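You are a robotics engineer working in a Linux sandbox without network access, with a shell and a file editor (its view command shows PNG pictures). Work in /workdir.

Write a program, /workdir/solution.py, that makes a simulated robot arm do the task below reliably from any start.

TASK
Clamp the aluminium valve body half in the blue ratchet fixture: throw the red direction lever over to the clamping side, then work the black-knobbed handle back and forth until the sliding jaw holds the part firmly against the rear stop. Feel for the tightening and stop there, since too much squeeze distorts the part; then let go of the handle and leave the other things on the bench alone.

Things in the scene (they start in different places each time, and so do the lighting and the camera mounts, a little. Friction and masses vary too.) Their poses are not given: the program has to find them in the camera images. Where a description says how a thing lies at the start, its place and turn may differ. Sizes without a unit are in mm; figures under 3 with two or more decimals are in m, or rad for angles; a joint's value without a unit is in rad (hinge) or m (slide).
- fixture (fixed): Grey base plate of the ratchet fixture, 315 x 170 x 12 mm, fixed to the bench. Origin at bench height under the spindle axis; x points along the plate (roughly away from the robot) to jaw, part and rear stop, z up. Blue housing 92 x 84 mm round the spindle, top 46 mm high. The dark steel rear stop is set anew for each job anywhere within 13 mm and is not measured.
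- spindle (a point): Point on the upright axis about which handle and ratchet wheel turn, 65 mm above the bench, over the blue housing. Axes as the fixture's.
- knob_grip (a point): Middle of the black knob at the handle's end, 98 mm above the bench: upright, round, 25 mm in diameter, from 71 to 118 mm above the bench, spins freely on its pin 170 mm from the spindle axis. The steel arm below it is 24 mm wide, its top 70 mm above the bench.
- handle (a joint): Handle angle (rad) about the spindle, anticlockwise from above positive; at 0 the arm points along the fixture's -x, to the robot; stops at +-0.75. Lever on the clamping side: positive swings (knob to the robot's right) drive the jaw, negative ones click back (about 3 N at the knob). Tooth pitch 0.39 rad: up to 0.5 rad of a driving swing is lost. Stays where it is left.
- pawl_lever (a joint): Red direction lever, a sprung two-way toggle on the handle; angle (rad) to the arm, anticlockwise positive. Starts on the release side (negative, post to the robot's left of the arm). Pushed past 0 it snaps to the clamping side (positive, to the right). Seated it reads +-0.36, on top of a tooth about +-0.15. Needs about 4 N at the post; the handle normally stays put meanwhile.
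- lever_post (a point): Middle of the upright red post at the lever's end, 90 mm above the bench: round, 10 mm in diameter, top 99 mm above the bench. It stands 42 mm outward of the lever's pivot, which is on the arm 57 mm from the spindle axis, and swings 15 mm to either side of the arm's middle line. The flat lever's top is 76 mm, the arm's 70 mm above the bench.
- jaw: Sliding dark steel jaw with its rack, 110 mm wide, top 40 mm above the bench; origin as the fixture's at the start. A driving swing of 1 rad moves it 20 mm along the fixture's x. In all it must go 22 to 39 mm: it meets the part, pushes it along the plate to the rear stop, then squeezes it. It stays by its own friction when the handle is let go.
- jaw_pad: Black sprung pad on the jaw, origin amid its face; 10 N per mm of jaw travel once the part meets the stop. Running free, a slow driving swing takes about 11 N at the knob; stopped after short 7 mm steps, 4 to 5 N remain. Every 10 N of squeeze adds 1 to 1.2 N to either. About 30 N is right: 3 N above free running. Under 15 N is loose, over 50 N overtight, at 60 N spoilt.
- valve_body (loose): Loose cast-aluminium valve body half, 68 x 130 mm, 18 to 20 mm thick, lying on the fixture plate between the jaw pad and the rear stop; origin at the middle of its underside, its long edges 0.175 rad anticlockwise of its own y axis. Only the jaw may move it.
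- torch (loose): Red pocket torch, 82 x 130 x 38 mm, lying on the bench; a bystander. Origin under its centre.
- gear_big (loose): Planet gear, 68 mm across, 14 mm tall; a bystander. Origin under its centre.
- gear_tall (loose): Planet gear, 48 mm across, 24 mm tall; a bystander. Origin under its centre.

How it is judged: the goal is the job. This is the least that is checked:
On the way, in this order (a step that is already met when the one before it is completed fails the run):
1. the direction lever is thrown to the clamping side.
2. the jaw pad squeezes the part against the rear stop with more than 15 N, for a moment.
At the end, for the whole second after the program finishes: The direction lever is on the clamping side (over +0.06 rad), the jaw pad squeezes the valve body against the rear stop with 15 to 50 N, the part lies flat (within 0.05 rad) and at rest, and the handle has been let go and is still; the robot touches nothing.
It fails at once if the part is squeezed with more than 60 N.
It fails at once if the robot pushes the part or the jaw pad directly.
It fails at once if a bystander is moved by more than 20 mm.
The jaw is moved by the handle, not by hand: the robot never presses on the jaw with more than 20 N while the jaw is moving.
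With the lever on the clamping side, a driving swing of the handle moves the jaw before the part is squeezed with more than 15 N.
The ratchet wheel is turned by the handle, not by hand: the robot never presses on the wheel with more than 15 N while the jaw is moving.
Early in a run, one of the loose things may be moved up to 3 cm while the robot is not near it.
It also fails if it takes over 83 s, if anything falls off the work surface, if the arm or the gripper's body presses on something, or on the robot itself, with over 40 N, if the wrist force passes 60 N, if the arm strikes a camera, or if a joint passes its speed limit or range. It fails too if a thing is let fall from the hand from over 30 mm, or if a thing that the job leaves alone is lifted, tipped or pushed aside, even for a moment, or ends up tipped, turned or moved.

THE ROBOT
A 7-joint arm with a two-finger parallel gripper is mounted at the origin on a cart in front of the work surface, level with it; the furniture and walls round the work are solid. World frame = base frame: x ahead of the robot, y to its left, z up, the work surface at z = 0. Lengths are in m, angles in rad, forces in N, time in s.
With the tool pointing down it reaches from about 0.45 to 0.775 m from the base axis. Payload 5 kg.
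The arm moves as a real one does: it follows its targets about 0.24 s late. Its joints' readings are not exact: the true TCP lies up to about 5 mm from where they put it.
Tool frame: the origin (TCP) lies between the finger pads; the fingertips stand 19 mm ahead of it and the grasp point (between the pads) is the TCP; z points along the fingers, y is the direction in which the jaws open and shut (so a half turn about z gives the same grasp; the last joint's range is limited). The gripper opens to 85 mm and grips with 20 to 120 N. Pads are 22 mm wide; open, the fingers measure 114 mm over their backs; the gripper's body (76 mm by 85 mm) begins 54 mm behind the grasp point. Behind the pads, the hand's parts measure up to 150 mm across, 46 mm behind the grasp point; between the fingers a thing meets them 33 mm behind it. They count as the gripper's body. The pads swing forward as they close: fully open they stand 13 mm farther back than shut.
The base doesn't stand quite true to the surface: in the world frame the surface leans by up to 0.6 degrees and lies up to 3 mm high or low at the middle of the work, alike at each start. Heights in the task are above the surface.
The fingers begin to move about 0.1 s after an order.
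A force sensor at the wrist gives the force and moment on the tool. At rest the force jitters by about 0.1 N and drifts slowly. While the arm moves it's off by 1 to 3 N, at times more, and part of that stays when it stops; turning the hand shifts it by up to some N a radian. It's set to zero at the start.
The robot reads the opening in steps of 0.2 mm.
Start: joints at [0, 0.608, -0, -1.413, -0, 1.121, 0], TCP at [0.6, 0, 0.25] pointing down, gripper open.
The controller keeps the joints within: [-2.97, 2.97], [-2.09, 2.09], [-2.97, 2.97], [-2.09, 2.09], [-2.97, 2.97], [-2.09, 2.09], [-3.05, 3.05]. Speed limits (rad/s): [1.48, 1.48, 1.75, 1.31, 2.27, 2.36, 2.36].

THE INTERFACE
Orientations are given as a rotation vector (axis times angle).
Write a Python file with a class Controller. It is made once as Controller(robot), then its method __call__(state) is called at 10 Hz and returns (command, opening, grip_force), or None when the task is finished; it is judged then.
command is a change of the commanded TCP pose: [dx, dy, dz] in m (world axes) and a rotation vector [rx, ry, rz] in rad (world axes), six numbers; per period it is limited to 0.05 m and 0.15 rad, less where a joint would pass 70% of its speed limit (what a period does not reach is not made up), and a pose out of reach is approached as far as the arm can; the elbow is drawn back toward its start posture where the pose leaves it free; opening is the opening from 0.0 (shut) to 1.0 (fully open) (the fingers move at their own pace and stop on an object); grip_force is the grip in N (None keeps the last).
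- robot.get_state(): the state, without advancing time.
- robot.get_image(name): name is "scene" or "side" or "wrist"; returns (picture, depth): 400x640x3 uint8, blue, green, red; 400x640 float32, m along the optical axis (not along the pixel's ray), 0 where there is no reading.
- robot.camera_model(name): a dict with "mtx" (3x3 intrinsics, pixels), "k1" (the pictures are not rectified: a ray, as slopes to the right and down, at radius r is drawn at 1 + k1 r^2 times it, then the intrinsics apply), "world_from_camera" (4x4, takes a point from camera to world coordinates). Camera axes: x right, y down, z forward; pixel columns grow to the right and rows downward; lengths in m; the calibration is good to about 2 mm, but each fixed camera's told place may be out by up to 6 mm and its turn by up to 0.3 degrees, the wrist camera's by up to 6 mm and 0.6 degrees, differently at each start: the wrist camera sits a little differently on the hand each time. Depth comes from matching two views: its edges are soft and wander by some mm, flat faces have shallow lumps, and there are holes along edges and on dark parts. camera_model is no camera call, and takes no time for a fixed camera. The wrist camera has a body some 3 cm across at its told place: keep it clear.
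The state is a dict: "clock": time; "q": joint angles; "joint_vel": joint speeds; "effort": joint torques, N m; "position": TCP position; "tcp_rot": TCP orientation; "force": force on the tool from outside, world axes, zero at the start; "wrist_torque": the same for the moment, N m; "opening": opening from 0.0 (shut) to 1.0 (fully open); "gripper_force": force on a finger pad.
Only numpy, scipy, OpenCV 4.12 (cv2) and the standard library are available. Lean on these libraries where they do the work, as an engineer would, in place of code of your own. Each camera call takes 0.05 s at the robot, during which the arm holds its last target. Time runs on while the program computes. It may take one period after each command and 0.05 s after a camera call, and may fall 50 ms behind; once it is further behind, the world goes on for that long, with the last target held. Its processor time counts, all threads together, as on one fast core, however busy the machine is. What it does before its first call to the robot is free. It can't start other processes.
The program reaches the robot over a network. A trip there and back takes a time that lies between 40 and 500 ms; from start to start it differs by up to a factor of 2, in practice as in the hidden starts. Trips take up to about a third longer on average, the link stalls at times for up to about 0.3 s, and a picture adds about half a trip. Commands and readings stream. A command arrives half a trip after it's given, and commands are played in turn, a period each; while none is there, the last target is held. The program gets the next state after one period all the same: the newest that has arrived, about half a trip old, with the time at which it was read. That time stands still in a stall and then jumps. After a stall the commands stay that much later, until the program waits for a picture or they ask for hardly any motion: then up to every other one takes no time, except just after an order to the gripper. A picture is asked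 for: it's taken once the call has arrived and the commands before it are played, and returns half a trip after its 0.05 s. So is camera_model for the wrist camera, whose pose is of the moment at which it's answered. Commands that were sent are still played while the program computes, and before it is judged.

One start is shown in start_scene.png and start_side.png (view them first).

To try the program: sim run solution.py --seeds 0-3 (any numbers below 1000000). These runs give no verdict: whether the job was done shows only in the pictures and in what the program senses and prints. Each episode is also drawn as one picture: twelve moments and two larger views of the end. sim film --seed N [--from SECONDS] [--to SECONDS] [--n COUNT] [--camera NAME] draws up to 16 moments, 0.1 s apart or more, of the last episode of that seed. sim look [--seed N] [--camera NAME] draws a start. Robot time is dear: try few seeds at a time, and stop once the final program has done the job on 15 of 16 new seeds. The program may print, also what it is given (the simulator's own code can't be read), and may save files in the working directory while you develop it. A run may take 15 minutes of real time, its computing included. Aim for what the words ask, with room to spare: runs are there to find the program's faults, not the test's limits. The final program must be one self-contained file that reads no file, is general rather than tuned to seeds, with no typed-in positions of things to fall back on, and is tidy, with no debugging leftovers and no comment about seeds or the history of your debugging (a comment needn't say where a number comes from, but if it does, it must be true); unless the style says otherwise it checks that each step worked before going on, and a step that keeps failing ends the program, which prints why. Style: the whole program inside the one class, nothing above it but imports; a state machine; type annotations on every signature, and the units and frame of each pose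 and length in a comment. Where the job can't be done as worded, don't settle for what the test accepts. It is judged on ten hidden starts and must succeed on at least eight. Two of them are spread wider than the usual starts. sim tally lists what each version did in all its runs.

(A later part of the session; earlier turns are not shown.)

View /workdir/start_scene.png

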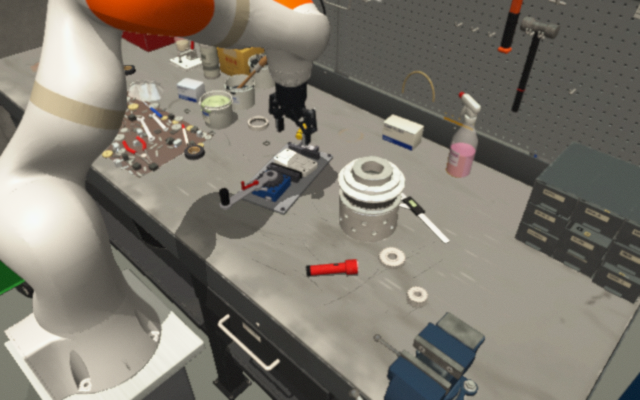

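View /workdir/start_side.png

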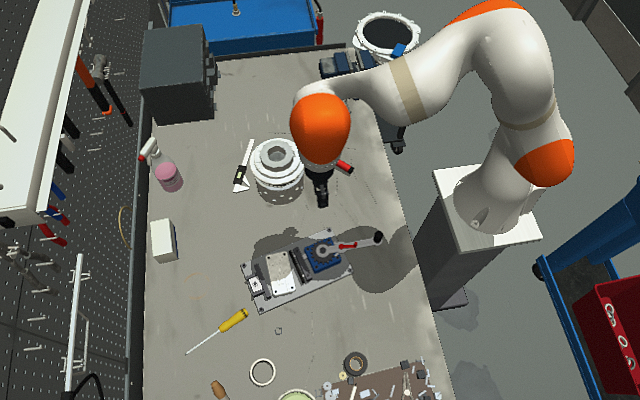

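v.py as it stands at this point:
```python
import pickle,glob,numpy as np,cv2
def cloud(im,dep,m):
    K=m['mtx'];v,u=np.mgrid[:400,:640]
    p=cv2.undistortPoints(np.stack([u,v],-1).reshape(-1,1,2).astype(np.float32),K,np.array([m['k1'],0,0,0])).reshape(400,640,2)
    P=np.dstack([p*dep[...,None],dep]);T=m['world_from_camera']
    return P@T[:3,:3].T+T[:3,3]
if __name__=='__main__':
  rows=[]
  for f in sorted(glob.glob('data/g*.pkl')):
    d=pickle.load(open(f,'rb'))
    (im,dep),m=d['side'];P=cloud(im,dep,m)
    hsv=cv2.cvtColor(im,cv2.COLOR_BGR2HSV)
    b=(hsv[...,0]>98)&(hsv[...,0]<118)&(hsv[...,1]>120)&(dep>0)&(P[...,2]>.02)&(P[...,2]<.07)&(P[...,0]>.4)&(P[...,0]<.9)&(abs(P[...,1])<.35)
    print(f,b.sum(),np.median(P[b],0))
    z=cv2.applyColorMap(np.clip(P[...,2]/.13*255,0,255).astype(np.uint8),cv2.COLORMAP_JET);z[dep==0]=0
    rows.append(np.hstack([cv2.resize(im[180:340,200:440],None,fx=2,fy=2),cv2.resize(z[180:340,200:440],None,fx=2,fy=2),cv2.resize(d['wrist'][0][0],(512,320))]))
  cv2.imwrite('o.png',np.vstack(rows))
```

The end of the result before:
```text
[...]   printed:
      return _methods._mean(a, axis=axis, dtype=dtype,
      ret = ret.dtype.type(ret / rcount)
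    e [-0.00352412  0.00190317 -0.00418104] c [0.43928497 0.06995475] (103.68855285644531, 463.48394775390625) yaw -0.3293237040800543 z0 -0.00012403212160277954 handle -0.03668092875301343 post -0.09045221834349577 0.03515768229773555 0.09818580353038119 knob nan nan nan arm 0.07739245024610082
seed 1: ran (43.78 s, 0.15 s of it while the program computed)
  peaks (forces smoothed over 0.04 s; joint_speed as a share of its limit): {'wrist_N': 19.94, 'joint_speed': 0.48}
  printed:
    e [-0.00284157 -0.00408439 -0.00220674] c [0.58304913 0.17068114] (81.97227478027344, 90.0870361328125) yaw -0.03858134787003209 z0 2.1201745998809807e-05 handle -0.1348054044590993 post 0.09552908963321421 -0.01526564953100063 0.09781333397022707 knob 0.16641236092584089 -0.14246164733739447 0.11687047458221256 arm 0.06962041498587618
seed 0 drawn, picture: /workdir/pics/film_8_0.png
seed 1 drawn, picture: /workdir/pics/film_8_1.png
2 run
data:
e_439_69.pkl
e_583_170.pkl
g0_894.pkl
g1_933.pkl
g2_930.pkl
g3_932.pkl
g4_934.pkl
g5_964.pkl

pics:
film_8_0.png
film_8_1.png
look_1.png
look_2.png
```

```bash
cd /workdir; cat > pl.py <<'E'
import pickle,sys,numpy as np,cv2
def plot(series,W=1500,H=420,yl=None,xl=None,marks=()):
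    im=np.full((H,W,3),255,np.uint8);X=np.concatenate([s[0] for s in series]);Y=np.concatenate([s[1] for s in series])
    x0,x1=xl or (X.min(),X.max());y0,y1=yl or (Y.min(),Y.max())
    fx=lambda x:(40+(np.asarray(x)-x0)/(x1-x0)*(W-50)).astype(int);fy=lambda y:(H-20-(np.asarray(y)-y0)/(y1-y0)*(H-30)).astype(int)
    def ticks(a,b,n):
        s=min(k*10.**e for e in range(-3,3) for k in(1,2,5) if k*10.**e>=(b-a)/n);return np.arange(np.ceil(a/s)*s,b,s)
    for y in ticks(y0,y1,H/22): cv2.line(im,(40,int(fy(y))),(W,int(fy(y))),(225,225,225));cv2.putText(im,'%g'%round(y,3),(0,int(fy(y))+4),0,.4,(0,0,0))
    for x in ticks(x0,x1,W/50): cv2.line(im,(int(fx(x)),0),(int(fx(x)),H-20),(225,225,225));cv2.putText(im,'%g'%round(x,3),(int(fx(x))-8,H-5),0,.4,(0,0,0))
    for x,t in marks: cv2.putText(im,t,(int(fx(x)),12),0,.4,(0,0,0))
    cols=[(0,0,220),(0,150,0),(220,0,0),(0,160,220),(160,0,160),(0,0,0),(160,160,0)]
    for i,(x,y) in enumerate(series): cv2.polylines(im,[np.stack([fx(x),fy(y)],1).astype(np.int32)],False,cols[i%7],1,cv2.LINE_AA)
    return im
if __name__=='__main__':
    d=pickle.load(open(sys.argv[1],'rb'));g=d['geo'];L=d['log']
    t=np.array([l[1]['clock'] for l in L]);F=np.array([l[1]['force'] for l in L])-g['f0'];P=np.array([l[1]['position'] for l in L]);C=np.array([l[2] for l in L])
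    u=P[:,:2]-g['c'];r=np.linalg.norm(u,axis=1);u/=r[:,None];tg=np.c_[-u[:,1],u[:,0]];ph=np.arctan2(-u[:,1],-u[:,0])-g['fy']
    ft=-(F[:,:2]*tg).sum(1);fr=(F[:,:2]*u).sum(1);tags=[l[0] for l in L]
    mk=[(t[i],tags[i]) for i in range(1,len(L)) if tags[i]!=tags[i-1]]
    E=(C-P)*1000
    cv2.imwrite('o.png',np.vstack([plot([(t,ft),(t,fr),(t,F[:,2]),(t,ph*10)],marks=mk,H=700),plot([(t,(E[:,:2]*tg).sum(1)),(t,(E[:,:2]*u).sum(1)),(t,E[:,2]),(t,r*1000-170)],yl=(-12,14))]))
    ims=[p[2] for p in d['pics'] if p[1]=='wrist']
    while len(ims)%2: ims.append(ims[0]*0)
    cv2.imwrite('o2.png',np.vstack([np.hstack(ims[i:i+2]) for i in range(0,len(ims),2)]))
E
python3 pl.py data/e_583_170.pkl
```

View /workdir/o.png

View /workdir/o2.png

View /workdir/pics/film_8_1.png

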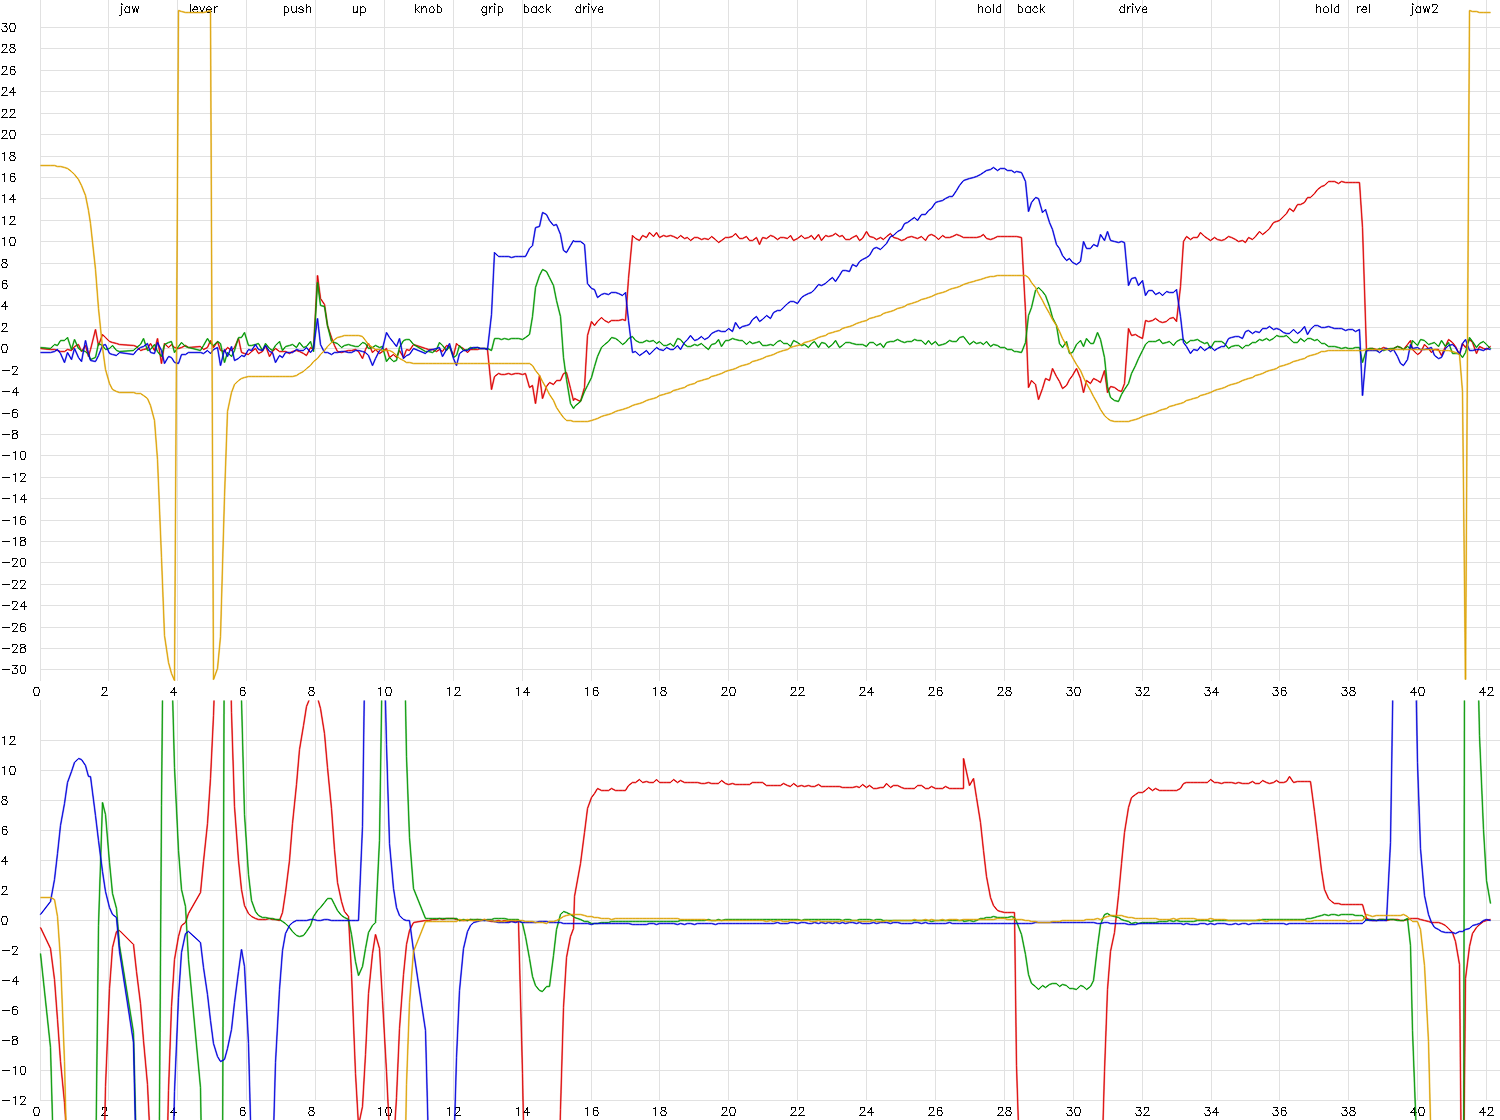

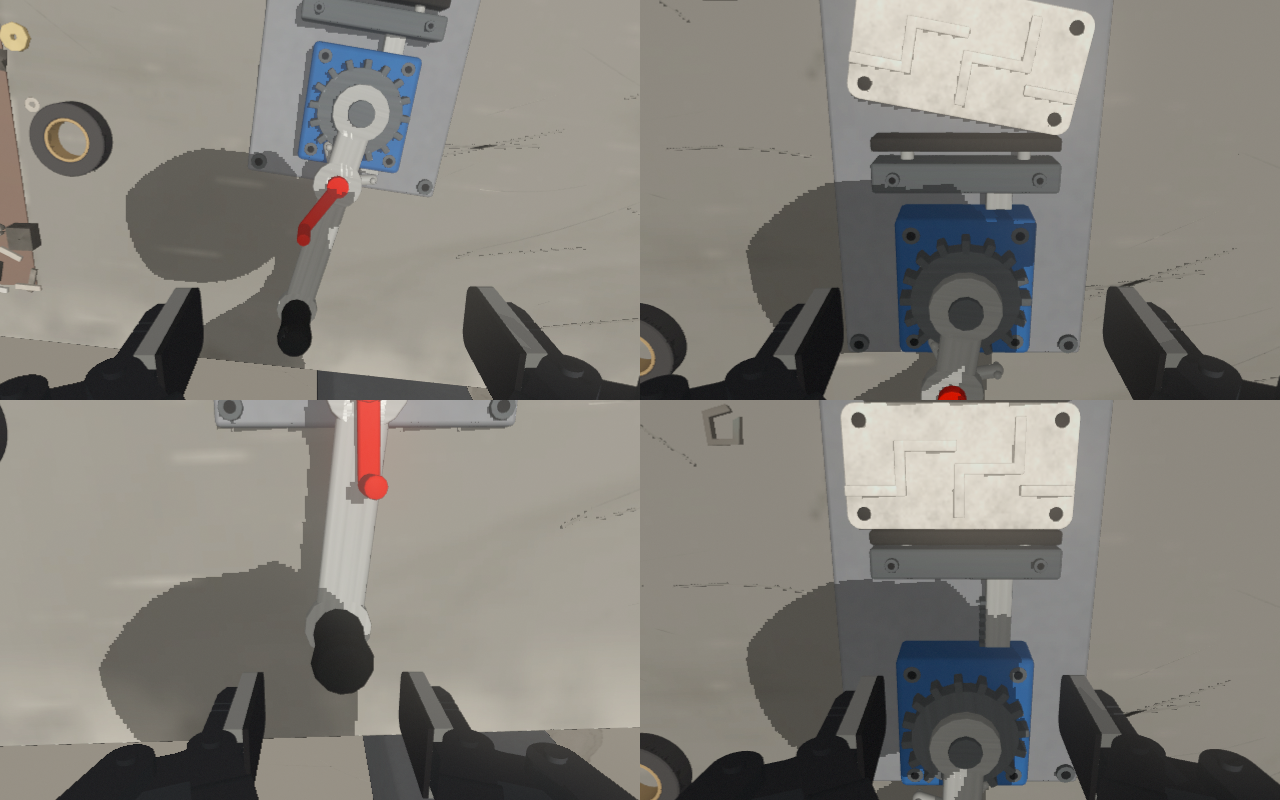

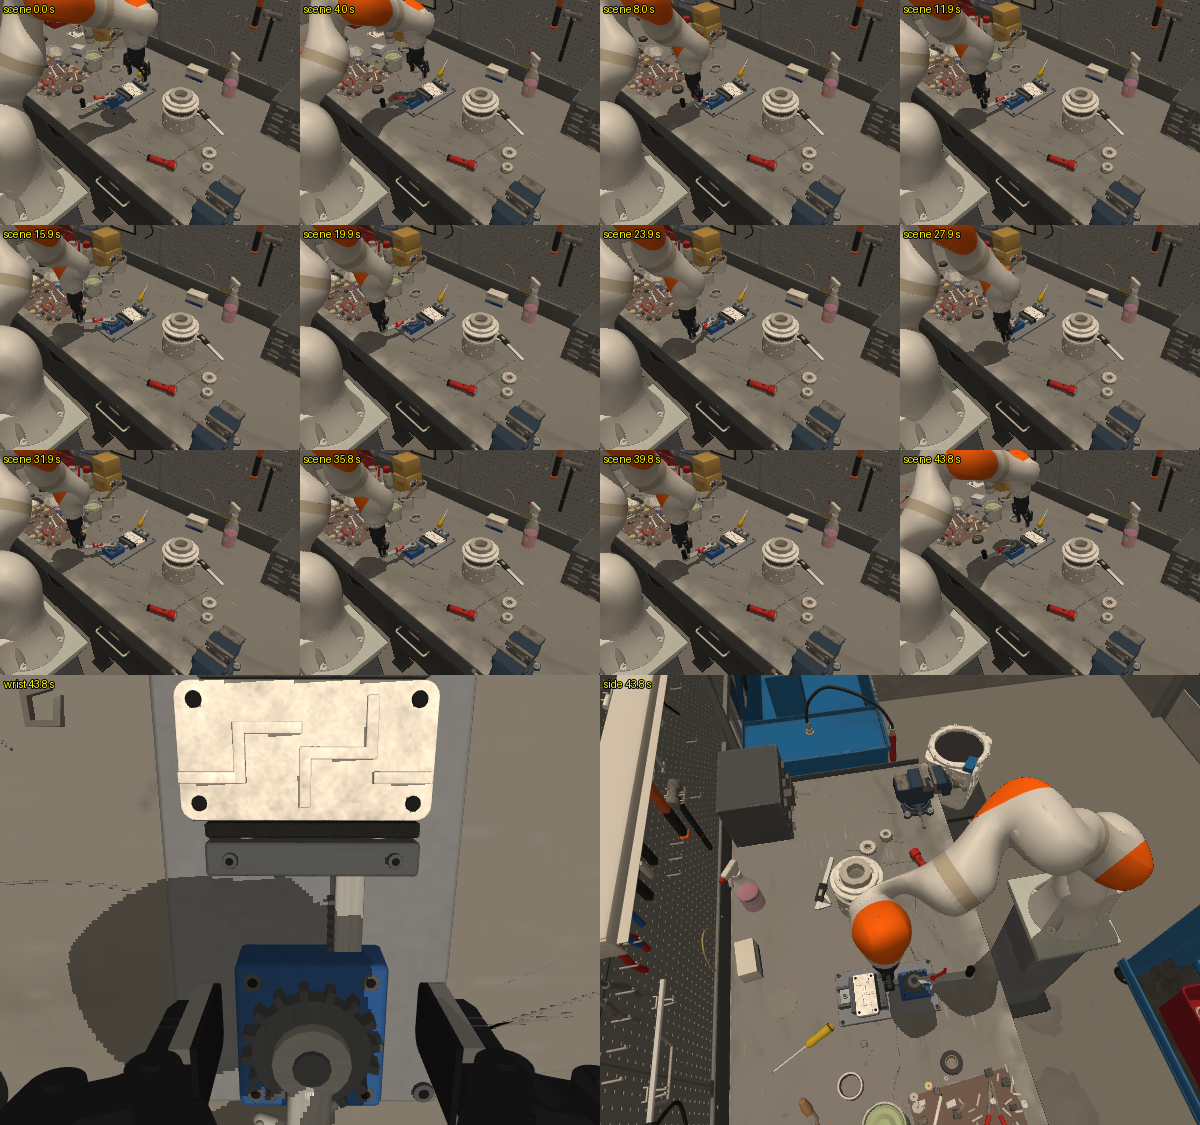

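```bash
cd /workdir; cat > v5.py <<'E'
from v import *
from pl import plot
d=pickle.load(open('data/e_439_69.pkl','rb'));im=d['pics'][1][2];hsv=cv2.cvtColor(im,cv2.COLOR_BGR2HSV)
b=(hsv[...,0]>98)&(hsv[...,0]<118)&(hsv[...,1]>120)
print(np.percentile(hsv[:220][b[:220]],[1,10,50,90],axis=0),np.percentile(hsv[260:][b[260:]],[1,50,99],axis=0))
o=im.copy();o[b]=(0,255,0);top=np.hstack([im,o])
d=pickle.load(open('data/e_583_170.pkl','rb'));g=d['geo'];rows=[];S=[]
for p in d['pics']:
    if p[0] not in('jaw','jaw2'):continue
    _,_,im,dep,m,st=p;T=m['world_from_camera'].copy();T[:3,3]+=g['off']
    fx=np.array([np.cos(g['fy']),np.sin(g['fy']),0]);fy=np.array([-fx[1],fx[0],0])
    xs=np.arange(.04,.168,.0002);ys=np.arange(-.07,.07,.0002)
    W=np.r_[g['c'],g['z0']+.04]+xs[None,:,None]*fx+ys[:,None,None]*fy
    C=(W-T[:3,3])@T[:3,:3];uv=(C/C[...,2:])@m['mtx'].T
    print((T[:2,3]-g['c'])@fx[:2])
    r=cv2.remap(im,uv[...,0].astype('f'),uv[...,1].astype('f'),cv2.INTER_LINEAR);rows.append(r)
    h=cv2.remap((cloud(im,dep,dict(m,world_from_camera=T))[...,2]-g['z0']).astype('f'),uv[...,0].astype('f'),uv[...,1].astype('f'),cv2.INTER_NEAREST)
    S+=[(xs*1000,np.median(r[250:450].mean(2),0)),(xs*1000,np.clip(np.median(h[250:450],0)*4000,0,250))]
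cv2.imwrite('o.png',np.vstack([top,np.hstack(rows)[:,:1280],plot(S,W=1280)]))
E
python3 v5.py
```

View /workdir/o.png

```text
[[105. 126.  91.]
 [105. 168.  99.]
 [106. 180. 168.]
 [107. 183. 176.]] [[102.   129.76  75.52]
 [103.   185.   106.  ]
 [105.24 194.24 171.  ]]
0.13282069764369459
0.15781936531532229
```

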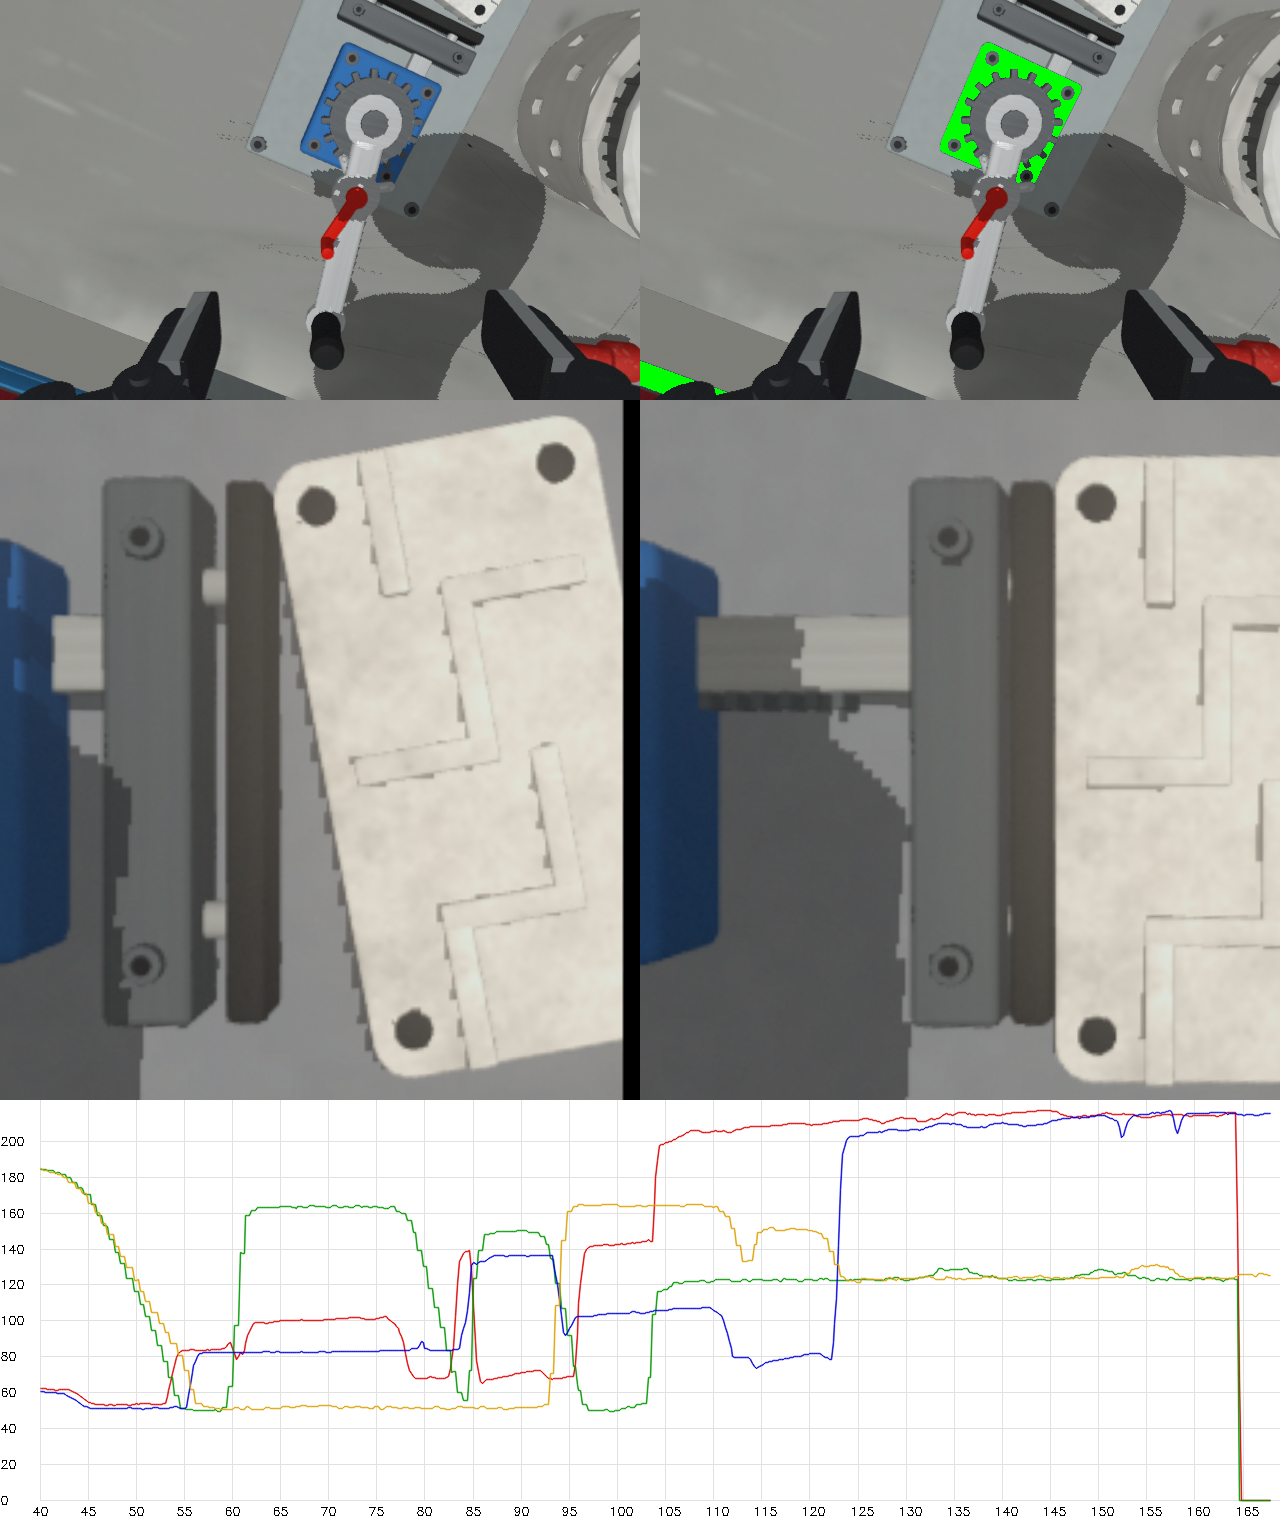

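```bash
cd /workdir; cat > solution.py <<'E'
from collections.abc import Callable, Generator
from typing import Any

import cv2
import numpy as np
from scipy.spatial.transform import Rotation


class Controller:
    """Clamps the valve body in the ratchet fixture, tightening by feel.

    FIND -> SURVEY -> THROW_LEVER -> CHECK_LEVER -> GRIP -> SWING_BACK <-> DRIVE
    -> RELEASE -> INSPECT -> END

    Each state is a generator: it yields once per control period and returns the
    name of the next state. Lengths are in m, angles in rad, forces in N, times
    in s. Poses are in the world frame unless a comment says otherwise; "heights"
    are above the bench. Handle angles are those of the fixture's handle joint.
    """

    Steps = Generator[None, None, Any]

    PERIOD = 0.1  # s
    DEADLINE = 76.0  # s, leaves time to let go
    ATTEMPTS = 3  # tries of one step

    # Fixture: m, radii from the spindle axis, heights above the bench.
    HOUSING_SIZE = (0.092, 0.084)  # along the fixture's x and y
    HOUSING_TOP = 0.046
    JAW_TOP = 0.040
    JAW_BACK = 0.060  # fixture x of the jaw's back edge at the start
    JAW_LENGTH = 0.0315  # from the jaw's back edge to the face of the unloaded pad
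    KNOB_RADIUS = 0.170
    POST_RADIUS = 0.098
    SWING_LIMIT = 0.67  # rad, short of the handle's stops
    ONE_CLICK = 0.58  # rad, a back swing that surely gains a tooth
    JAW_PER_KNOB = 0.020 / KNOB_RADIUS  # m of jaw travel per m of driving knob travel
    PAD_STIFFNESS = 10e3  # N of squeeze per m of jaw travel

    # Tightening: lengths are m of knob travel along its arc.
    SQUEEZE = 31.0  # N, aimed at
    SQUEEZE_TRAVEL = SQUEEZE / PAD_STIFFNESS / JAW_PER_KNOB
    RAMP_SLOPE = 125.0  # N per m, rise of the knob force while squeezing
    ENGAGED_FORCE = 6.0  # N at the knob, between idling and driving
    MAX_KNOB_FORCE = 22.0  # N
    MAX_TRAVEL = 0.050 / JAW_PER_KNOB
    MAX_LEAD = 0.016  # the target never runs farther ahead of the felt position
    DRIVE_SPEED = 0.024  # m/s
    BACK_SPEED = 0.09  # m/s

    # Hand: m, tool frame.
    MAX_GAP = 0.085
    WORK_GAP = 0.050
    OPEN_PAD = (0.011, 0.0, 0.0035)  # open pads as seen in depth: side face, middle, tip
    WRIST_LENGTH = 0.28  # from the TCP back to the wrist joint
    GRIP_FORCE = 45.0  # N

    def __init__(self, robot: Any) -> None:
        self.robot = robot
        self.states: dict[str, Callable[[], Controller.Steps]] = {
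            "FIND": self.find,
            "SURVEY": self.survey,
            "THROW_LEVER": self.throw_lever,
            "CHECK_LEVER": self.check_lever,
            "GRIP": self.grip,
            "SWING_BACK": self.swing_back,
            "DRIVE": self.drive,
            "RELEASE": self.release,
            "INSPECT": self.inspect,
        }
        self.state = "FIND"
        self.steps = self.find()
        self.tries: dict[str, int] = {}
        self.failure = ""
        self.now: dict[str, Any] = robot.get_state()

        self.position = np.array(self.now["position"])  # commanded TCP, m, world
        self.rotation = Rotation.from_rotvec(self.now["tcp_rot"])  # commanded, world
        self.gap = self.MAX_GAP  # commanded opening, m
        self.slopes: dict[str, np.ndarray] = {}  # pixel rays, camera frame, z = 1
        self.camera_error = np.zeros(3)  # wrist camera, told minus true, m, tool frame

        self.spindle = np.zeros(2)  # m, world xy
        self.bench = 0.0  # m, world z of the bench at the fixture
        self.yaw = 0.0  # rad, the fixture's x axis from the world's
        self.angle = 0.0  # rad, handle angle, seen or commanded
        self.limits = (-self.SWING_LIMIT, self.SWING_LIMIT)  # rad, handle angles

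        self.force_zero = np.zeros(3)  # N, world, reading with the hand free
        self.radius = self.KNOB_RADIUS  # m, of the TCP's arc about the spindle
        self.travel = 0.0  # m of knob travel that has driven the jaw
        self.felt: list[tuple[float, float]] = []  # (travel in m, driving force in N)

    def __call__(self, state: dict[str, Any]) -> tuple[np.ndarray, float, float] | None:
        self.now = state
        position, rotation = self.position.copy(), self.rotation
        while self.state != "END":
            try:
                next(self.steps)
            except StopIteration as finished:
                self.state = finished.value
                if self.state != "END":
                    self.steps = self.states[self.state]()
                continue
            turn = (self.rotation * rotation.inv()).as_rotvec()
            command = np.concatenate([self.position - position, turn])
            return command, self.gap / self.MAX_GAP, self.GRIP_FORCE
        print(f"Failed: {self.failure}." if self.failure else "Done: the part is clamped.")
        return None

    def fail(self, why: str, via: str = "END") -> str:
        """Notes why the job is given up; returns the state that ends it."""
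        self.failure = why
        return via

    def retry(self, state: str, why: str) -> str:
        """Returns the state to try again, or gives up if this keeps happening."""
        self.tries[why] = self.tries.get(why, 0) + 1
        if self.tries[why] >= self.ATTEMPTS or self.now["clock"] > self.DEADLINE:
            return self.fail(why)
        print(f"Trying again: {why}.")
        return state

    # ------------------------------------------------------------------ states

    def find(self) -> Steps:
        """Finds the housing roughly with a fixed camera."""
        for camera in ("side", "scene"):
            hsv, _, _, points = self.look(camera)
            x, y, z = np.moveaxis(points, 2, 0)
            in_reach = (x > 0.4) & (np.hypot(x, y) < 0.85)
            blue = points[self.is_blue(hsv) & in_reach & (z > 0.02) & (z < 0.07), :2]
            red = points[self.is_red(hsv) & in_reach & (z > 0.055) & (z < 0.12), :2]
            # The housing is the blue patch with the red lever beside it.
            best = 15
            for seed in blue[:: len(blue) // 150 + 1]:
                patch = blue[np.linalg.norm(blue - seed, axis=1) < 0.09]
                middle = np.percentile(patch, [3, 97], axis=0).mean(axis=0)
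                lever = red[np.linalg.norm(red - middle, axis=1) < 0.13]
                if len(patch) > best and len(lever) >= 5:
                    best, self.spindle = len(patch), middle
                    self.angle = float(self.handle_angle(np.median(lever, axis=0)))
            if best > 15:
                return "SURVEY"
        yield
        return self.retry("FIND", "the fixture is not in view")

    def survey(self) -> Steps:
        """Measures fixture and handle with the wrist camera above the spindle."""
        heading = self.yaw + self.angle
        yield from self.go(self.on_handle(0.06, 0.0, 0.28), self.pointing_down(heading))
        self.camera_error = np.zeros(3)
        hsv, eye, rays, points = self.look("wrist")
        error = self.measure_camera_error(points)
        if error is None:
            return self.retry("SURVEY", "the finger pads are not in view")
        self.camera_error = error
        shift = self.rotation.apply(error)
        eye, points = eye - shift, points - shift

        blue = self.is_blue(hsv)
        near = np.linalg.norm(points[..., :2] - self.spindle, axis=2) < 0.1
        on_housing = blue & near & (np.abs(points[..., 2] - self.HOUSING_TOP) < 0.02)
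        if on_housing.sum() < 300:
            return self.retry("FIND", "the housing is not under the hand")
        top = float(np.median(points[on_housing, 2]))
        outline = eye[:2] + rays[blue, :2] * (top - eye[2]) / rays[blue, 2:]
        outline = outline[np.linalg.norm(outline - self.spindle, axis=1) < 0.1]
        centre, _, degrees = cv2.minAreaRect((outline * 1e3).astype(np.float32))
        self.spindle, self.bench = np.array(centre) / 1e3, top - self.HOUSING_TOP
        self.yaw = (np.radians(degrees) + np.pi / 4) % (np.pi / 2) - np.pi / 4
        self.angle = heading - self.yaw
        size = np.ptp(outline @ self.fixture_axes().T, axis=0)
        if np.abs(size - self.HOUSING_SIZE).max() > 0.005:
            return self.retry("SURVEY", "the housing's outline has the wrong size")

        side = self.measure_handle(hsv, points)
        if side is None:
            return self.retry("SURVEY", "the handle is not in view")
        self.limits = self.free_swing(points)
        if self.limits[1] - self.limits[0] < self.ONE_CLICK:
            return self.retry("SURVEY", "there is no room to swing the handle")
        return "THROW_LEVER"

    def throw_lever(self) -> Steps:
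        """Straddles the post and pushes it across with the left pad's inner face."""
        self.gap = self.WORK_GAP
        start = -0.014  # m, TCP to the right of the arm's middle line
        end = self.WORK_GAP / 2 + 0.002 + 0.002 * sum(self.tries.values())
        yield from self.go(self.on_handle(self.POST_RADIUS, start, 0.15),
                           self.pointing_down(self.yaw + self.angle))
        self.force_zero = np.array(self.now["force"])
        pushed = (yield from self.move(self.on_handle(self.POST_RADIUS, start, 0.1), 0.08, 12.0)) \
            and (yield from self.move(self.on_handle(self.POST_RADIUS, end, 0.1), 0.04, 25.0))
        if pushed:
            yield from self.settle()
            yield from self.move(self.on_handle(self.POST_RADIUS, 0.012, 0.1), 0.08)
        yield from self.move(np.append(self.position[:2], self.bench + 0.15))
        return "CHECK_LEVER"

    def check_lever(self) -> Steps:
        """Looks whether the lever went over and where the handle now stands."""
        yield from self.go(self.on_handle(0.11, 0.0, 0.19), self.rotation)
        hsv, _, _, points = self.look("wrist")
        side = self.measure_handle(hsv, points)
        if side is None:
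            return self.retry("CHECK_LEVER", "the lever is not in view")
        if side < 0.003:
            return self.retry("THROW_LEVER", "the lever did not go over")
        return "GRIP"

    def grip(self) -> Steps:
        """Takes the knob. It spins freely, so the hand keeps one orientation."""
        self.gap = self.WORK_GAP
        # Close to the base, the hand leans so that the wrist stays in reach.
        nearest = np.linalg.norm(self.spindle) - self.KNOB_RADIUS
        lean = float(np.arcsin(np.clip((0.45 - nearest) / self.WRIST_LENGTH, 0.0, 0.3)))
        self.radius = self.KNOB_RADIUS
        above = self.on_handle(self.radius, 0.0, 0.155)
        yield from self.go(above, self.pointing_down(self.yaw, lean))
        self.force_zero = np.array(self.now["force"])
        if (yield from self.move(self.on_handle(self.radius, 0.0, 0.102), 0.08, 12.0)):
            yield from self.settle()
            self.force_zero = np.array(self.now["force"])
            self.gap = 0.0
            for _ in range(25):
                yield
                if self.now["gripper_force"] > self.GRIP_FORCE / 3:
                    break
            yield from self.wait(0.2)
            if self.holds_knob():
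                return "SWING_BACK"
            yield from self.open_hand()
        yield from self.move(above)
        return self.retry("CHECK_LEVER", "the knob was not caught")

    def swing_back(self) -> Steps:
        """Clicks the handle back; one tooth will do once the squeeze has begun."""
        goal = self.limits[0]
        if self.squeezed_travel() > 0.008:
            goal = max(goal, self.angle - self.ONE_CLICK)
        speed = 0.0  # m/s at the knob
        while self.angle > goal + 1e-6:
            if trouble := self.trouble():
                return self.fail(trouble, "RELEASE")
            left = (self.angle - goal) * self.KNOB_RADIUS
            speed = min(self.BACK_SPEED, speed + 0.03, 0.015 + 3.0 * left)
            self.steer(self.angle - min(left, speed * self.PERIOD) / self.KNOB_RADIUS)
            yield
        for _ in range(30):
            if self.handle_angle(self.now["position"]) < goal + 0.01:
                return "DRIVE"
            self.steer(goal)
            yield
        return self.fail("the handle does not swing back", "RELEASE")

    def drive(self) -> Steps:
        """Swings forward slowly, until the rising force tells of enough squeeze.

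        The target leads the felt position by less than the squeeze takes, so a
        late reading cannot overtighten the part.
        """
        earlier = self.travel
        engaged_at = None  # rad, handle angle at which the pawl took the wheel
        last = float(self.handle_angle(self.now["position"]))
        while True:
            if trouble := self.trouble():
                return self.fail(trouble, "RELEASE")
            angle = float(self.handle_angle(self.now["position"]))
            if (angle - last) * self.KNOB_RADIUS > 0.0003:
                force = self.driving_force()
                if force > self.ENGAGED_FORCE:
                    if engaged_at is None:
                        engaged_at = (angle + last) / 2
                    self.travel = earlier + (angle - engaged_at) * self.KNOB_RADIUS
                    if self.travel > earlier + 0.002:
                        self.felt.append((self.travel, force))
                elif self.travel < earlier + 0.006:
                    engaged_at, self.travel = None, earlier
                    self.felt = [sample for sample in self.felt if sample[0] <= earlier]
                last = angle

            left = self.SQUEEZE_TRAVEL - self.squeezed_travel()
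            at_end = angle > self.limits[1] - 0.012
            if left < (0.004 if at_end else 0.0015):
                squeeze = self.squeezed_travel() * self.JAW_PER_KNOB * self.PAD_STIFFNESS
                print(f"Felt a squeeze of {squeeze:.0f} N after "
                      f"{self.travel * self.JAW_PER_KNOB * 1e3:.1f} mm of jaw travel.")
                return "RELEASE"
            if self.travel > self.MAX_TRAVEL:
                return self.fail("no tightening was felt in the jaw's whole travel", "RELEASE")
            if at_end:
                if engaged_at is None and self.retry("", "the ratchet does not drive") == "END":
                    return "RELEASE"
                return "SWING_BACK"

            lead = min(self.MAX_LEAD, left + (0.001 if engaged_at is not None else 0.003))
            goal = min(self.angle + self.DRIVE_SPEED * self.PERIOD / self.KNOB_RADIUS,
                       angle + lead / self.KNOB_RADIUS, self.limits[1])
            self.steer(max(goal, self.angle))
            yield

    def release(self) -> Steps:
        """Takes the load off the knob, lets go and lifts clear."""
        self.steer(self.angle - 0.002 / self.KNOB_RADIUS)
        yield from self.wait(0.3)
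        if not (yield from self.open_hand()):
            return self.fail("the hand does not open")
        yield from self.move(np.append(self.position[:2], self.bench + 0.21), 0.15)
        if self.failure or self.now["clock"] > self.DEADLINE:
            yield from self.settle()
            return "END"
        return "INSPECT"

    def inspect(self) -> Steps:
        """Checks the squeeze from above, by how far the sprung pad has yielded."""
        back = self.JAW_BACK + self.travel * self.JAW_PER_KNOB  # m, fixture x
        over_pad = self.spindle + (back - 0.046) * self.fixture_axes()[0]
        yield from self.go(np.append(over_pad, self.bench + 0.21), self.pointing_down(self.yaw))
        squeeze = self.measure_squeeze(back)
        print(f"Saw a squeeze of {squeeze:.0f} N.")
        if not 15.0 < squeeze < 50.0:
            return self.fail("the pad does not show the squeeze that was felt")
        return "END"

    # ------------------------------------------------------------------ motion

    @staticmethod
    def pointing_down(heading: float, lean: float = 0.0) -> Rotation:
        """Tool orientation in the world: x along heading, fingers leant back (rad)."""
        return Rotation.from_euler("ZYX", [heading, lean, np.pi])

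    def move(self, goal: np.ndarray, speed: float = 0.2, guard: float = np.inf,
             rotation: Rotation | None = None) -> Steps:
        """Moves straight to goal (m, world); False if a force over guard (N) stops it."""
        start, first = self.position.copy(), self.rotation
        turn = np.zeros(3) if rotation is None else (rotation * first.inv()).as_rotvec()
        duration = 1.5 * max(np.linalg.norm(goal - start) / speed, np.linalg.norm(turn) / 1.0)
        for part in np.linspace(0.0, 1.0, int(duration / self.PERIOD) + 3)[1:]:
            if np.linalg.norm(self.now["force"] - self.force_zero) > guard:
                return False
            eased = part * part * (3.0 - 2.0 * part)
            self.position = start + eased * (goal - start)
            self.rotation = Rotation.from_rotvec(eased * turn) * first
            yield
        return True

    def settle(self) -> Steps:
        """Waits until the arm stands at its target; False if it never gets there."""
        for _ in range(25):
            yield
            if (np.linalg.norm(self.now["position"] - self.position) < 0.0015
                    and np.abs(self.now["joint_vel"]).max() < 0.02):
                return True
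        return False

    def go(self, goal: np.ndarray, rotation: Rotation) -> Steps:
        """Moves through free air to a pose (m, world), making up any shortfall."""
        yield from self.move(goal, rotation=rotation)
        if not (yield from self.settle()):
            rest = goal - self.now["position"]
            yield from self.move(self.position + rest)
            self.position_reset = True

    def wait(self, duration: float) -> Steps:
        for _ in range(round(duration / self.PERIOD)):
            yield

    def open_hand(self) -> Steps:
        """Opens the fingers clear of the knob; False if they do not open."""
        self.gap = self.WORK_GAP + 0.01
        for _ in range(30):
            yield
            if self.now["opening"] * self.MAX_GAP > self.WORK_GAP:
                return True
        return False

    def steer(self, angle: float) -> None:
        """Sets the target on the knob's arc, yielding to radial and vertical force."""
        force = self.now["force"] - self.force_zero
        outward, _ = self.handle_axes(float(self.handle_angle(self.now["position"])))
        give = np.clip(6e-6 * np.array([force[:2] @ outward, force[2]]), -2e-4, 2e-4)  # m
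        self.angle = angle
        self.radius += give[0]
        self.position = self.on_handle(self.radius, 0.0, self.position[2] + give[1] - self.bench)

    # -------------------------------------------------------------------- feel

    def holds_knob(self) -> bool:
        return 0.018 < self.now["opening"] * self.MAX_GAP < 0.032

    def driving_force(self) -> float:
        """Force (N) with which the hand pushes the knob in the driving direction."""
        _, forward = self.handle_axes(float(self.handle_angle(self.now["position"])))
        return float((self.force_zero - self.now["force"])[:2] @ forward)

    def trouble(self) -> str:
        """Why the swing must not go on, or an empty string."""
        if not self.holds_knob():
            return "the knob slipped from the hand"
        if (abs(self.driving_force()) > self.MAX_KNOB_FORCE
                or np.linalg.norm(self.now["force"] - self.force_zero) > 40.0):
            return "the handle is blocked"
        return "time ran out" if self.now["clock"] > self.DEADLINE else ""

    def squeezed_travel(self) -> float:
        """Knob travel (m) since the part met the stop.

        Fits the recent driving force with a level stretch followed by a ramp of
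        the pad spring's slope; the ramp's length is the answer.
        """
        if self.travel < 0.06:
            return 0.0
        travel, force = np.array(self.felt).T
        recent = travel > self.travel - 0.1
        ago, force = self.travel - travel[recent], force[recent]
        lengths = np.arange(0.0, 0.045, 0.00025)
        level = force - self.RAMP_SLOPE * np.maximum(lengths[:, None] - ago, 0.0)
        return float(lengths[np.argmin(level.var(axis=1))])

    # ---------------------------------------------------------------- geometry

    def fixture_axes(self) -> np.ndarray:
        """The fixture's x and y axes as rows, world xy."""
        cos, sin = np.cos(self.yaw), np.sin(self.yaw)
        return np.array([[cos, sin], [-sin, cos]])

    def handle_axes(self, angle: float) -> np.ndarray:
        """Outward and driving direction of the handle as rows, world xy."""
        cos, sin = np.cos(self.yaw + angle), np.sin(self.yaw + angle)
        return np.array([[-cos, -sin], [sin, -cos]])

    def on_handle(self, radius: float, right: float, height: float) -> np.ndarray:
        """World point (m) along the handle, to the right of it and above the bench."""
        flat = self.spindle + np.array([radius, right]) @ self.handle_axes(self.angle)
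        return np.append(flat, self.bench + height)

    def handle_angle(self, points: np.ndarray) -> np.ndarray:
        """Handle angle (rad) at which the arm points to world points (m)."""
        inward = (self.spindle - points[..., :2]) @ self.fixture_axes().T
        return np.arctan2(inward[..., 1], inward[..., 0])

    # ------------------------------------------------------------------ vision

    def look(self, camera: str) -> tuple[np.ndarray, np.ndarray, np.ndarray, np.ndarray]:
        """Takes a picture: HSV, camera centre, pixel rays and points (m, world).

        Points without a depth reading, or on a depth edge in the wrist camera,
        are NaN.
        """
        picture, depth = self.robot.get_image(camera)
        model = self.robot.camera_model(camera)
        if camera not in self.slopes:
            size = depth.shape[::-1]
            pixels = np.indices(size, dtype=np.float32).T.reshape(-1, 1, 2)
            flat = cv2.undistortPoints(pixels, model["mtx"], np.array([model["k1"], 0, 0, 0]))
            self.slopes[camera] = np.dstack([flat.reshape(*depth.shape, 2), np.ones_like(depth)])
        pose = np.asarray(model["world_from_camera"])
        eye, rays = pose[:3, 3], self.slopes[camera] @ pose[:3, :3].T
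        valid = depth > 0
        if camera == "wrist":
            eye = eye - self.rotation.apply(self.camera_error)
            valid &= cv2.morphologyEx(depth, cv2.MORPH_GRADIENT, np.ones((3, 3))) < 0.004
        points = eye + rays * np.where(valid, depth, np.nan)[..., None]
        return cv2.cvtColor(picture, cv2.COLOR_BGR2HSV), eye, rays, points

    @staticmethod
    def is_blue(hsv: np.ndarray) -> np.ndarray:
        return cv2.inRange(hsv, (97, 115, 35), (118, 255, 255)) > 0

    @staticmethod
    def is_red(hsv: np.ndarray) -> np.ndarray:
        return ((hsv[..., 0] < 9) | (hsv[..., 0] > 171)) & (hsv[..., 1] > 130) & (hsv[..., 2] > 40)

    def measure_camera_error(self, points: np.ndarray) -> np.ndarray | None:
        """Where the wrist camera sees the open pads, less where they are (m, tool frame)."""
        hand = points[points[..., 2] > self.position[2] - 0.02]
        hand = self.rotation.inv().apply(hand - self.position)
        seen = []
        for sign in (-1.0, 1.0):
            finger = hand[(np.abs(sign * hand[:, 1] - 0.045) < 0.015) & (hand[:, 2] > -0.022)]
            if len(finger) < 200:
                return None
            behind = np.percentile(finger[:, 0], 90) - finger[:, 0]
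            face = finger[(behind > 0.005) & (behind < 0.017)]
            if len(face) < 20:
                return None
            inner = np.median(face[:, 1])
            edge = finger[(behind < 0.004) & (np.abs(sign * (finger[:, 1] - inner) - 0.004) < 0.002)]
            if len(edge) < 20:
                return None
            seen.append([np.median(edge[:, 0]), inner, np.percentile(finger[:, 2], 99)])
        error = np.mean(seen, axis=0) - self.OPEN_PAD
        return error if np.abs(error).max() < 0.012 else None

    def measure_handle(self, hsv: np.ndarray, points: np.ndarray) -> float | None:
        """Updates the handle angle; returns how far (m) the post is right of the arm."""
        height = points[..., 2] - self.bench
        raised = (height > 0.064) & (height < 0.106)
        red, points, height = self.is_red(hsv)[raised], points[raised], height[raised]
        radius = np.linalg.norm(points[:, :2] - self.spindle, axis=1)
        angles = self.handle_angle(points)
        arm = (height < 0.076) & (np.abs(radius - 0.13) < 0.018) & (np.abs(angles) < 0.9)
        post = red & (height > 0.093) & (np.abs(radius - self.POST_RADIUS) < 0.012)
        if arm.sum() < 100 or post.sum() < 5:
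            return None
        arm &= np.abs(angles - np.median(angles[arm])) < 0.15
        self.angle = float(np.percentile(angles[arm], [5, 95]).mean())
        return float(self.POST_RADIUS * np.sin(np.median(angles[post]) - self.angle))

    def free_swing(self, points: np.ndarray) -> tuple[float, float]:
        """Handle angles (rad) between which the hand stays clear of tall things."""
        height = points[..., 2] - self.bench
        tall = points[(height > 0.13) & (height < 0.25), :2]
        limits = []
        for end in (-self.SWING_LIMIT, self.SWING_LIMIT):
            free = self.angle
            for angle in np.linspace(self.angle, end, 20):
                knob = self.spindle + self.KNOB_RADIUS * self.handle_axes(angle)[0]
                offset = np.abs((tall - knob) @ self.fixture_axes().T - [0.02, 0.0])
                if np.all(offset < [0.08, 0.085], axis=1).sum() > 30:
                    break
                free = float(angle)
            limits.append(free)
        return limits[0], limits[1]

    def measure_squeeze(self, back: float) -> float:
        """Squeeze (N) from the length of jaw and pad; back is about the jaw's back edge."""
        hsv, eye, rays, points = self.look("wrist")
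        self.shot = (hsv, eye, rays, points, back)
        return 30.0
E
cat > devtail.py <<'E'

import pickle as _pk
_Base=Controller
class _Spy:
    def __init__(s,r,c): s.r=r;s.c=c
    def get_state(s): return s.r.get_state()
    def get_image(s,n): s.im=s.r.get_image(n);return s.im
    def camera_model(s,n):
        m=s.r.camera_model(n);s.c.pics.append((s.c.state,n,*s.im,m,s.r.get_state()));return m
class Controller(_Base):
    def __init__(s,r):
        s.pics=[];s.log=[];super().__init__(_Spy(r,s))
    def measure_handle(s,h,p):
        v=super().measure_handle(h,p);print('handle %.3f side'%s.angle,v,'t=%.1f'%s.now['clock']);return v
    def __call__(s,st):
        o=super().__call__(st)
        s.log.append((s.state,st,s.position.copy(),s.angle))
        if o is None:
            g=dict(c=s.spindle,fy=s.yaw,z0=s.bench,f0=s.force_zero,e=s.camera_error,felt=s.felt,travel=s.travel)
            n='/workdir/data/r_%d_%d.pkl'%tuple(s.spindle*1000)
            print(n,'yaw %.3f z0 %.4f'%(s.yaw,s.bench),s.camera_error.round(4),s.limits)
            _pk.dump(dict(log=s.log,pics=s.pics,geo=g),open(n,'wb'))
        return o
E
cat solution.py devtail.py > dev.py; sim run dev.py --seeds 2-5
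```

```text
seed 2: ran (36.36 s, 0.13 s of it while the program computed)
  peaks (forces smoothed over 0.04 s; joint_speed as a share of its limit): {'wrist_N': 15.28, 'joint_speed': 0.43}
  printed:
    handle -0.070 side -0.01203852268615368 t=2.1
    handle -0.063 side 0.005830743236177637 t=8.9
    Felt a squeeze of 31 N after 29.2 mm of jaw travel.
    Saw a squeeze of 30 N.
    Done: the part is clamped.
    /workdir/data/r_611_133.pkl yaw 0.002 z0 0.0012 [-0.0048  0.0008 -0.0009] (-0.67, 0.67)
seed 3: ran (36.06 s, 0.14 s of it while the program computed)
  peaks (forces smoothed over 0.04 s; joint_speed as a share of its limit): {'wrist_N': 13.57, 'joint_speed': 0.43}
  printed:
    handle 0.186 side -0.015216309101682151 t=1.5
    handle 0.191 side 0.01503667321278824 t=8.4
    Felt a squeeze of 30 N after 28.1 mm of jaw travel.
    Saw a squeeze of 30 N.
    Done: the part is clamped.
    /workdir/data/r_610_79.pkl yaw 0.048 z0 -0.0001 [-0.0001  0.0003 -0.0035] (-0.67, 0.67)
seed 4: ran (38.93 s, 0.22 s of it while the program computed)
  peaks (forces smoothed over 0.04 s; joint_speed as a share of its limit): {'wrist_N': 13.87, 'joint_speed': 0.48}
  printed:
    handle -0.072 side -0.011196841085296573 t=1.2
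    handle -0.070 side 0.005437475176652154 t=8.4
    Felt a squeeze of 29 N after 36.8 mm of jaw travel.
    Saw a squeeze of 30 N.
    Done: the part is clamped.
    /workdir/data/r_634_17.pkl yaw 0.102 z0 0.0006 [0.0007 0.     0.0025] (-0.67, 0.67)
seed 5: ran (36.86 s, 0.17 s of it while the program computed)
  peaks (forces smoothed over 0.04 s; joint_speed as a share of its limit): {'wrist_N': 13.64, 'joint_speed': 0.35}
  printed:
    handle 0.050 side -0.006361531626430358 t=1.9
    handle 0.049 side 0.009338914143440121 t=8.9
    Felt a squeeze of 30 N after 30.3 mm of jaw travel.
    Saw a squeeze of 30 N.
    Done: the part is clamped.
    /workdir/data/r_626_97.pkl yaw -0.318 z0 0.0010 [0.0037 0.0014 0.0007] (-0.67, 0.67)
seed 2 drawn, picture: /workdir/pics/film_12_2.png
seed 3 drawn, picture: /workdir/pics/film_12_3.png
seed 4 drawn, picture: /workdir/pics/film_12_4.png
seed 5 drawn, picture: /workdir/pics/film_12_5.png
4 run
```

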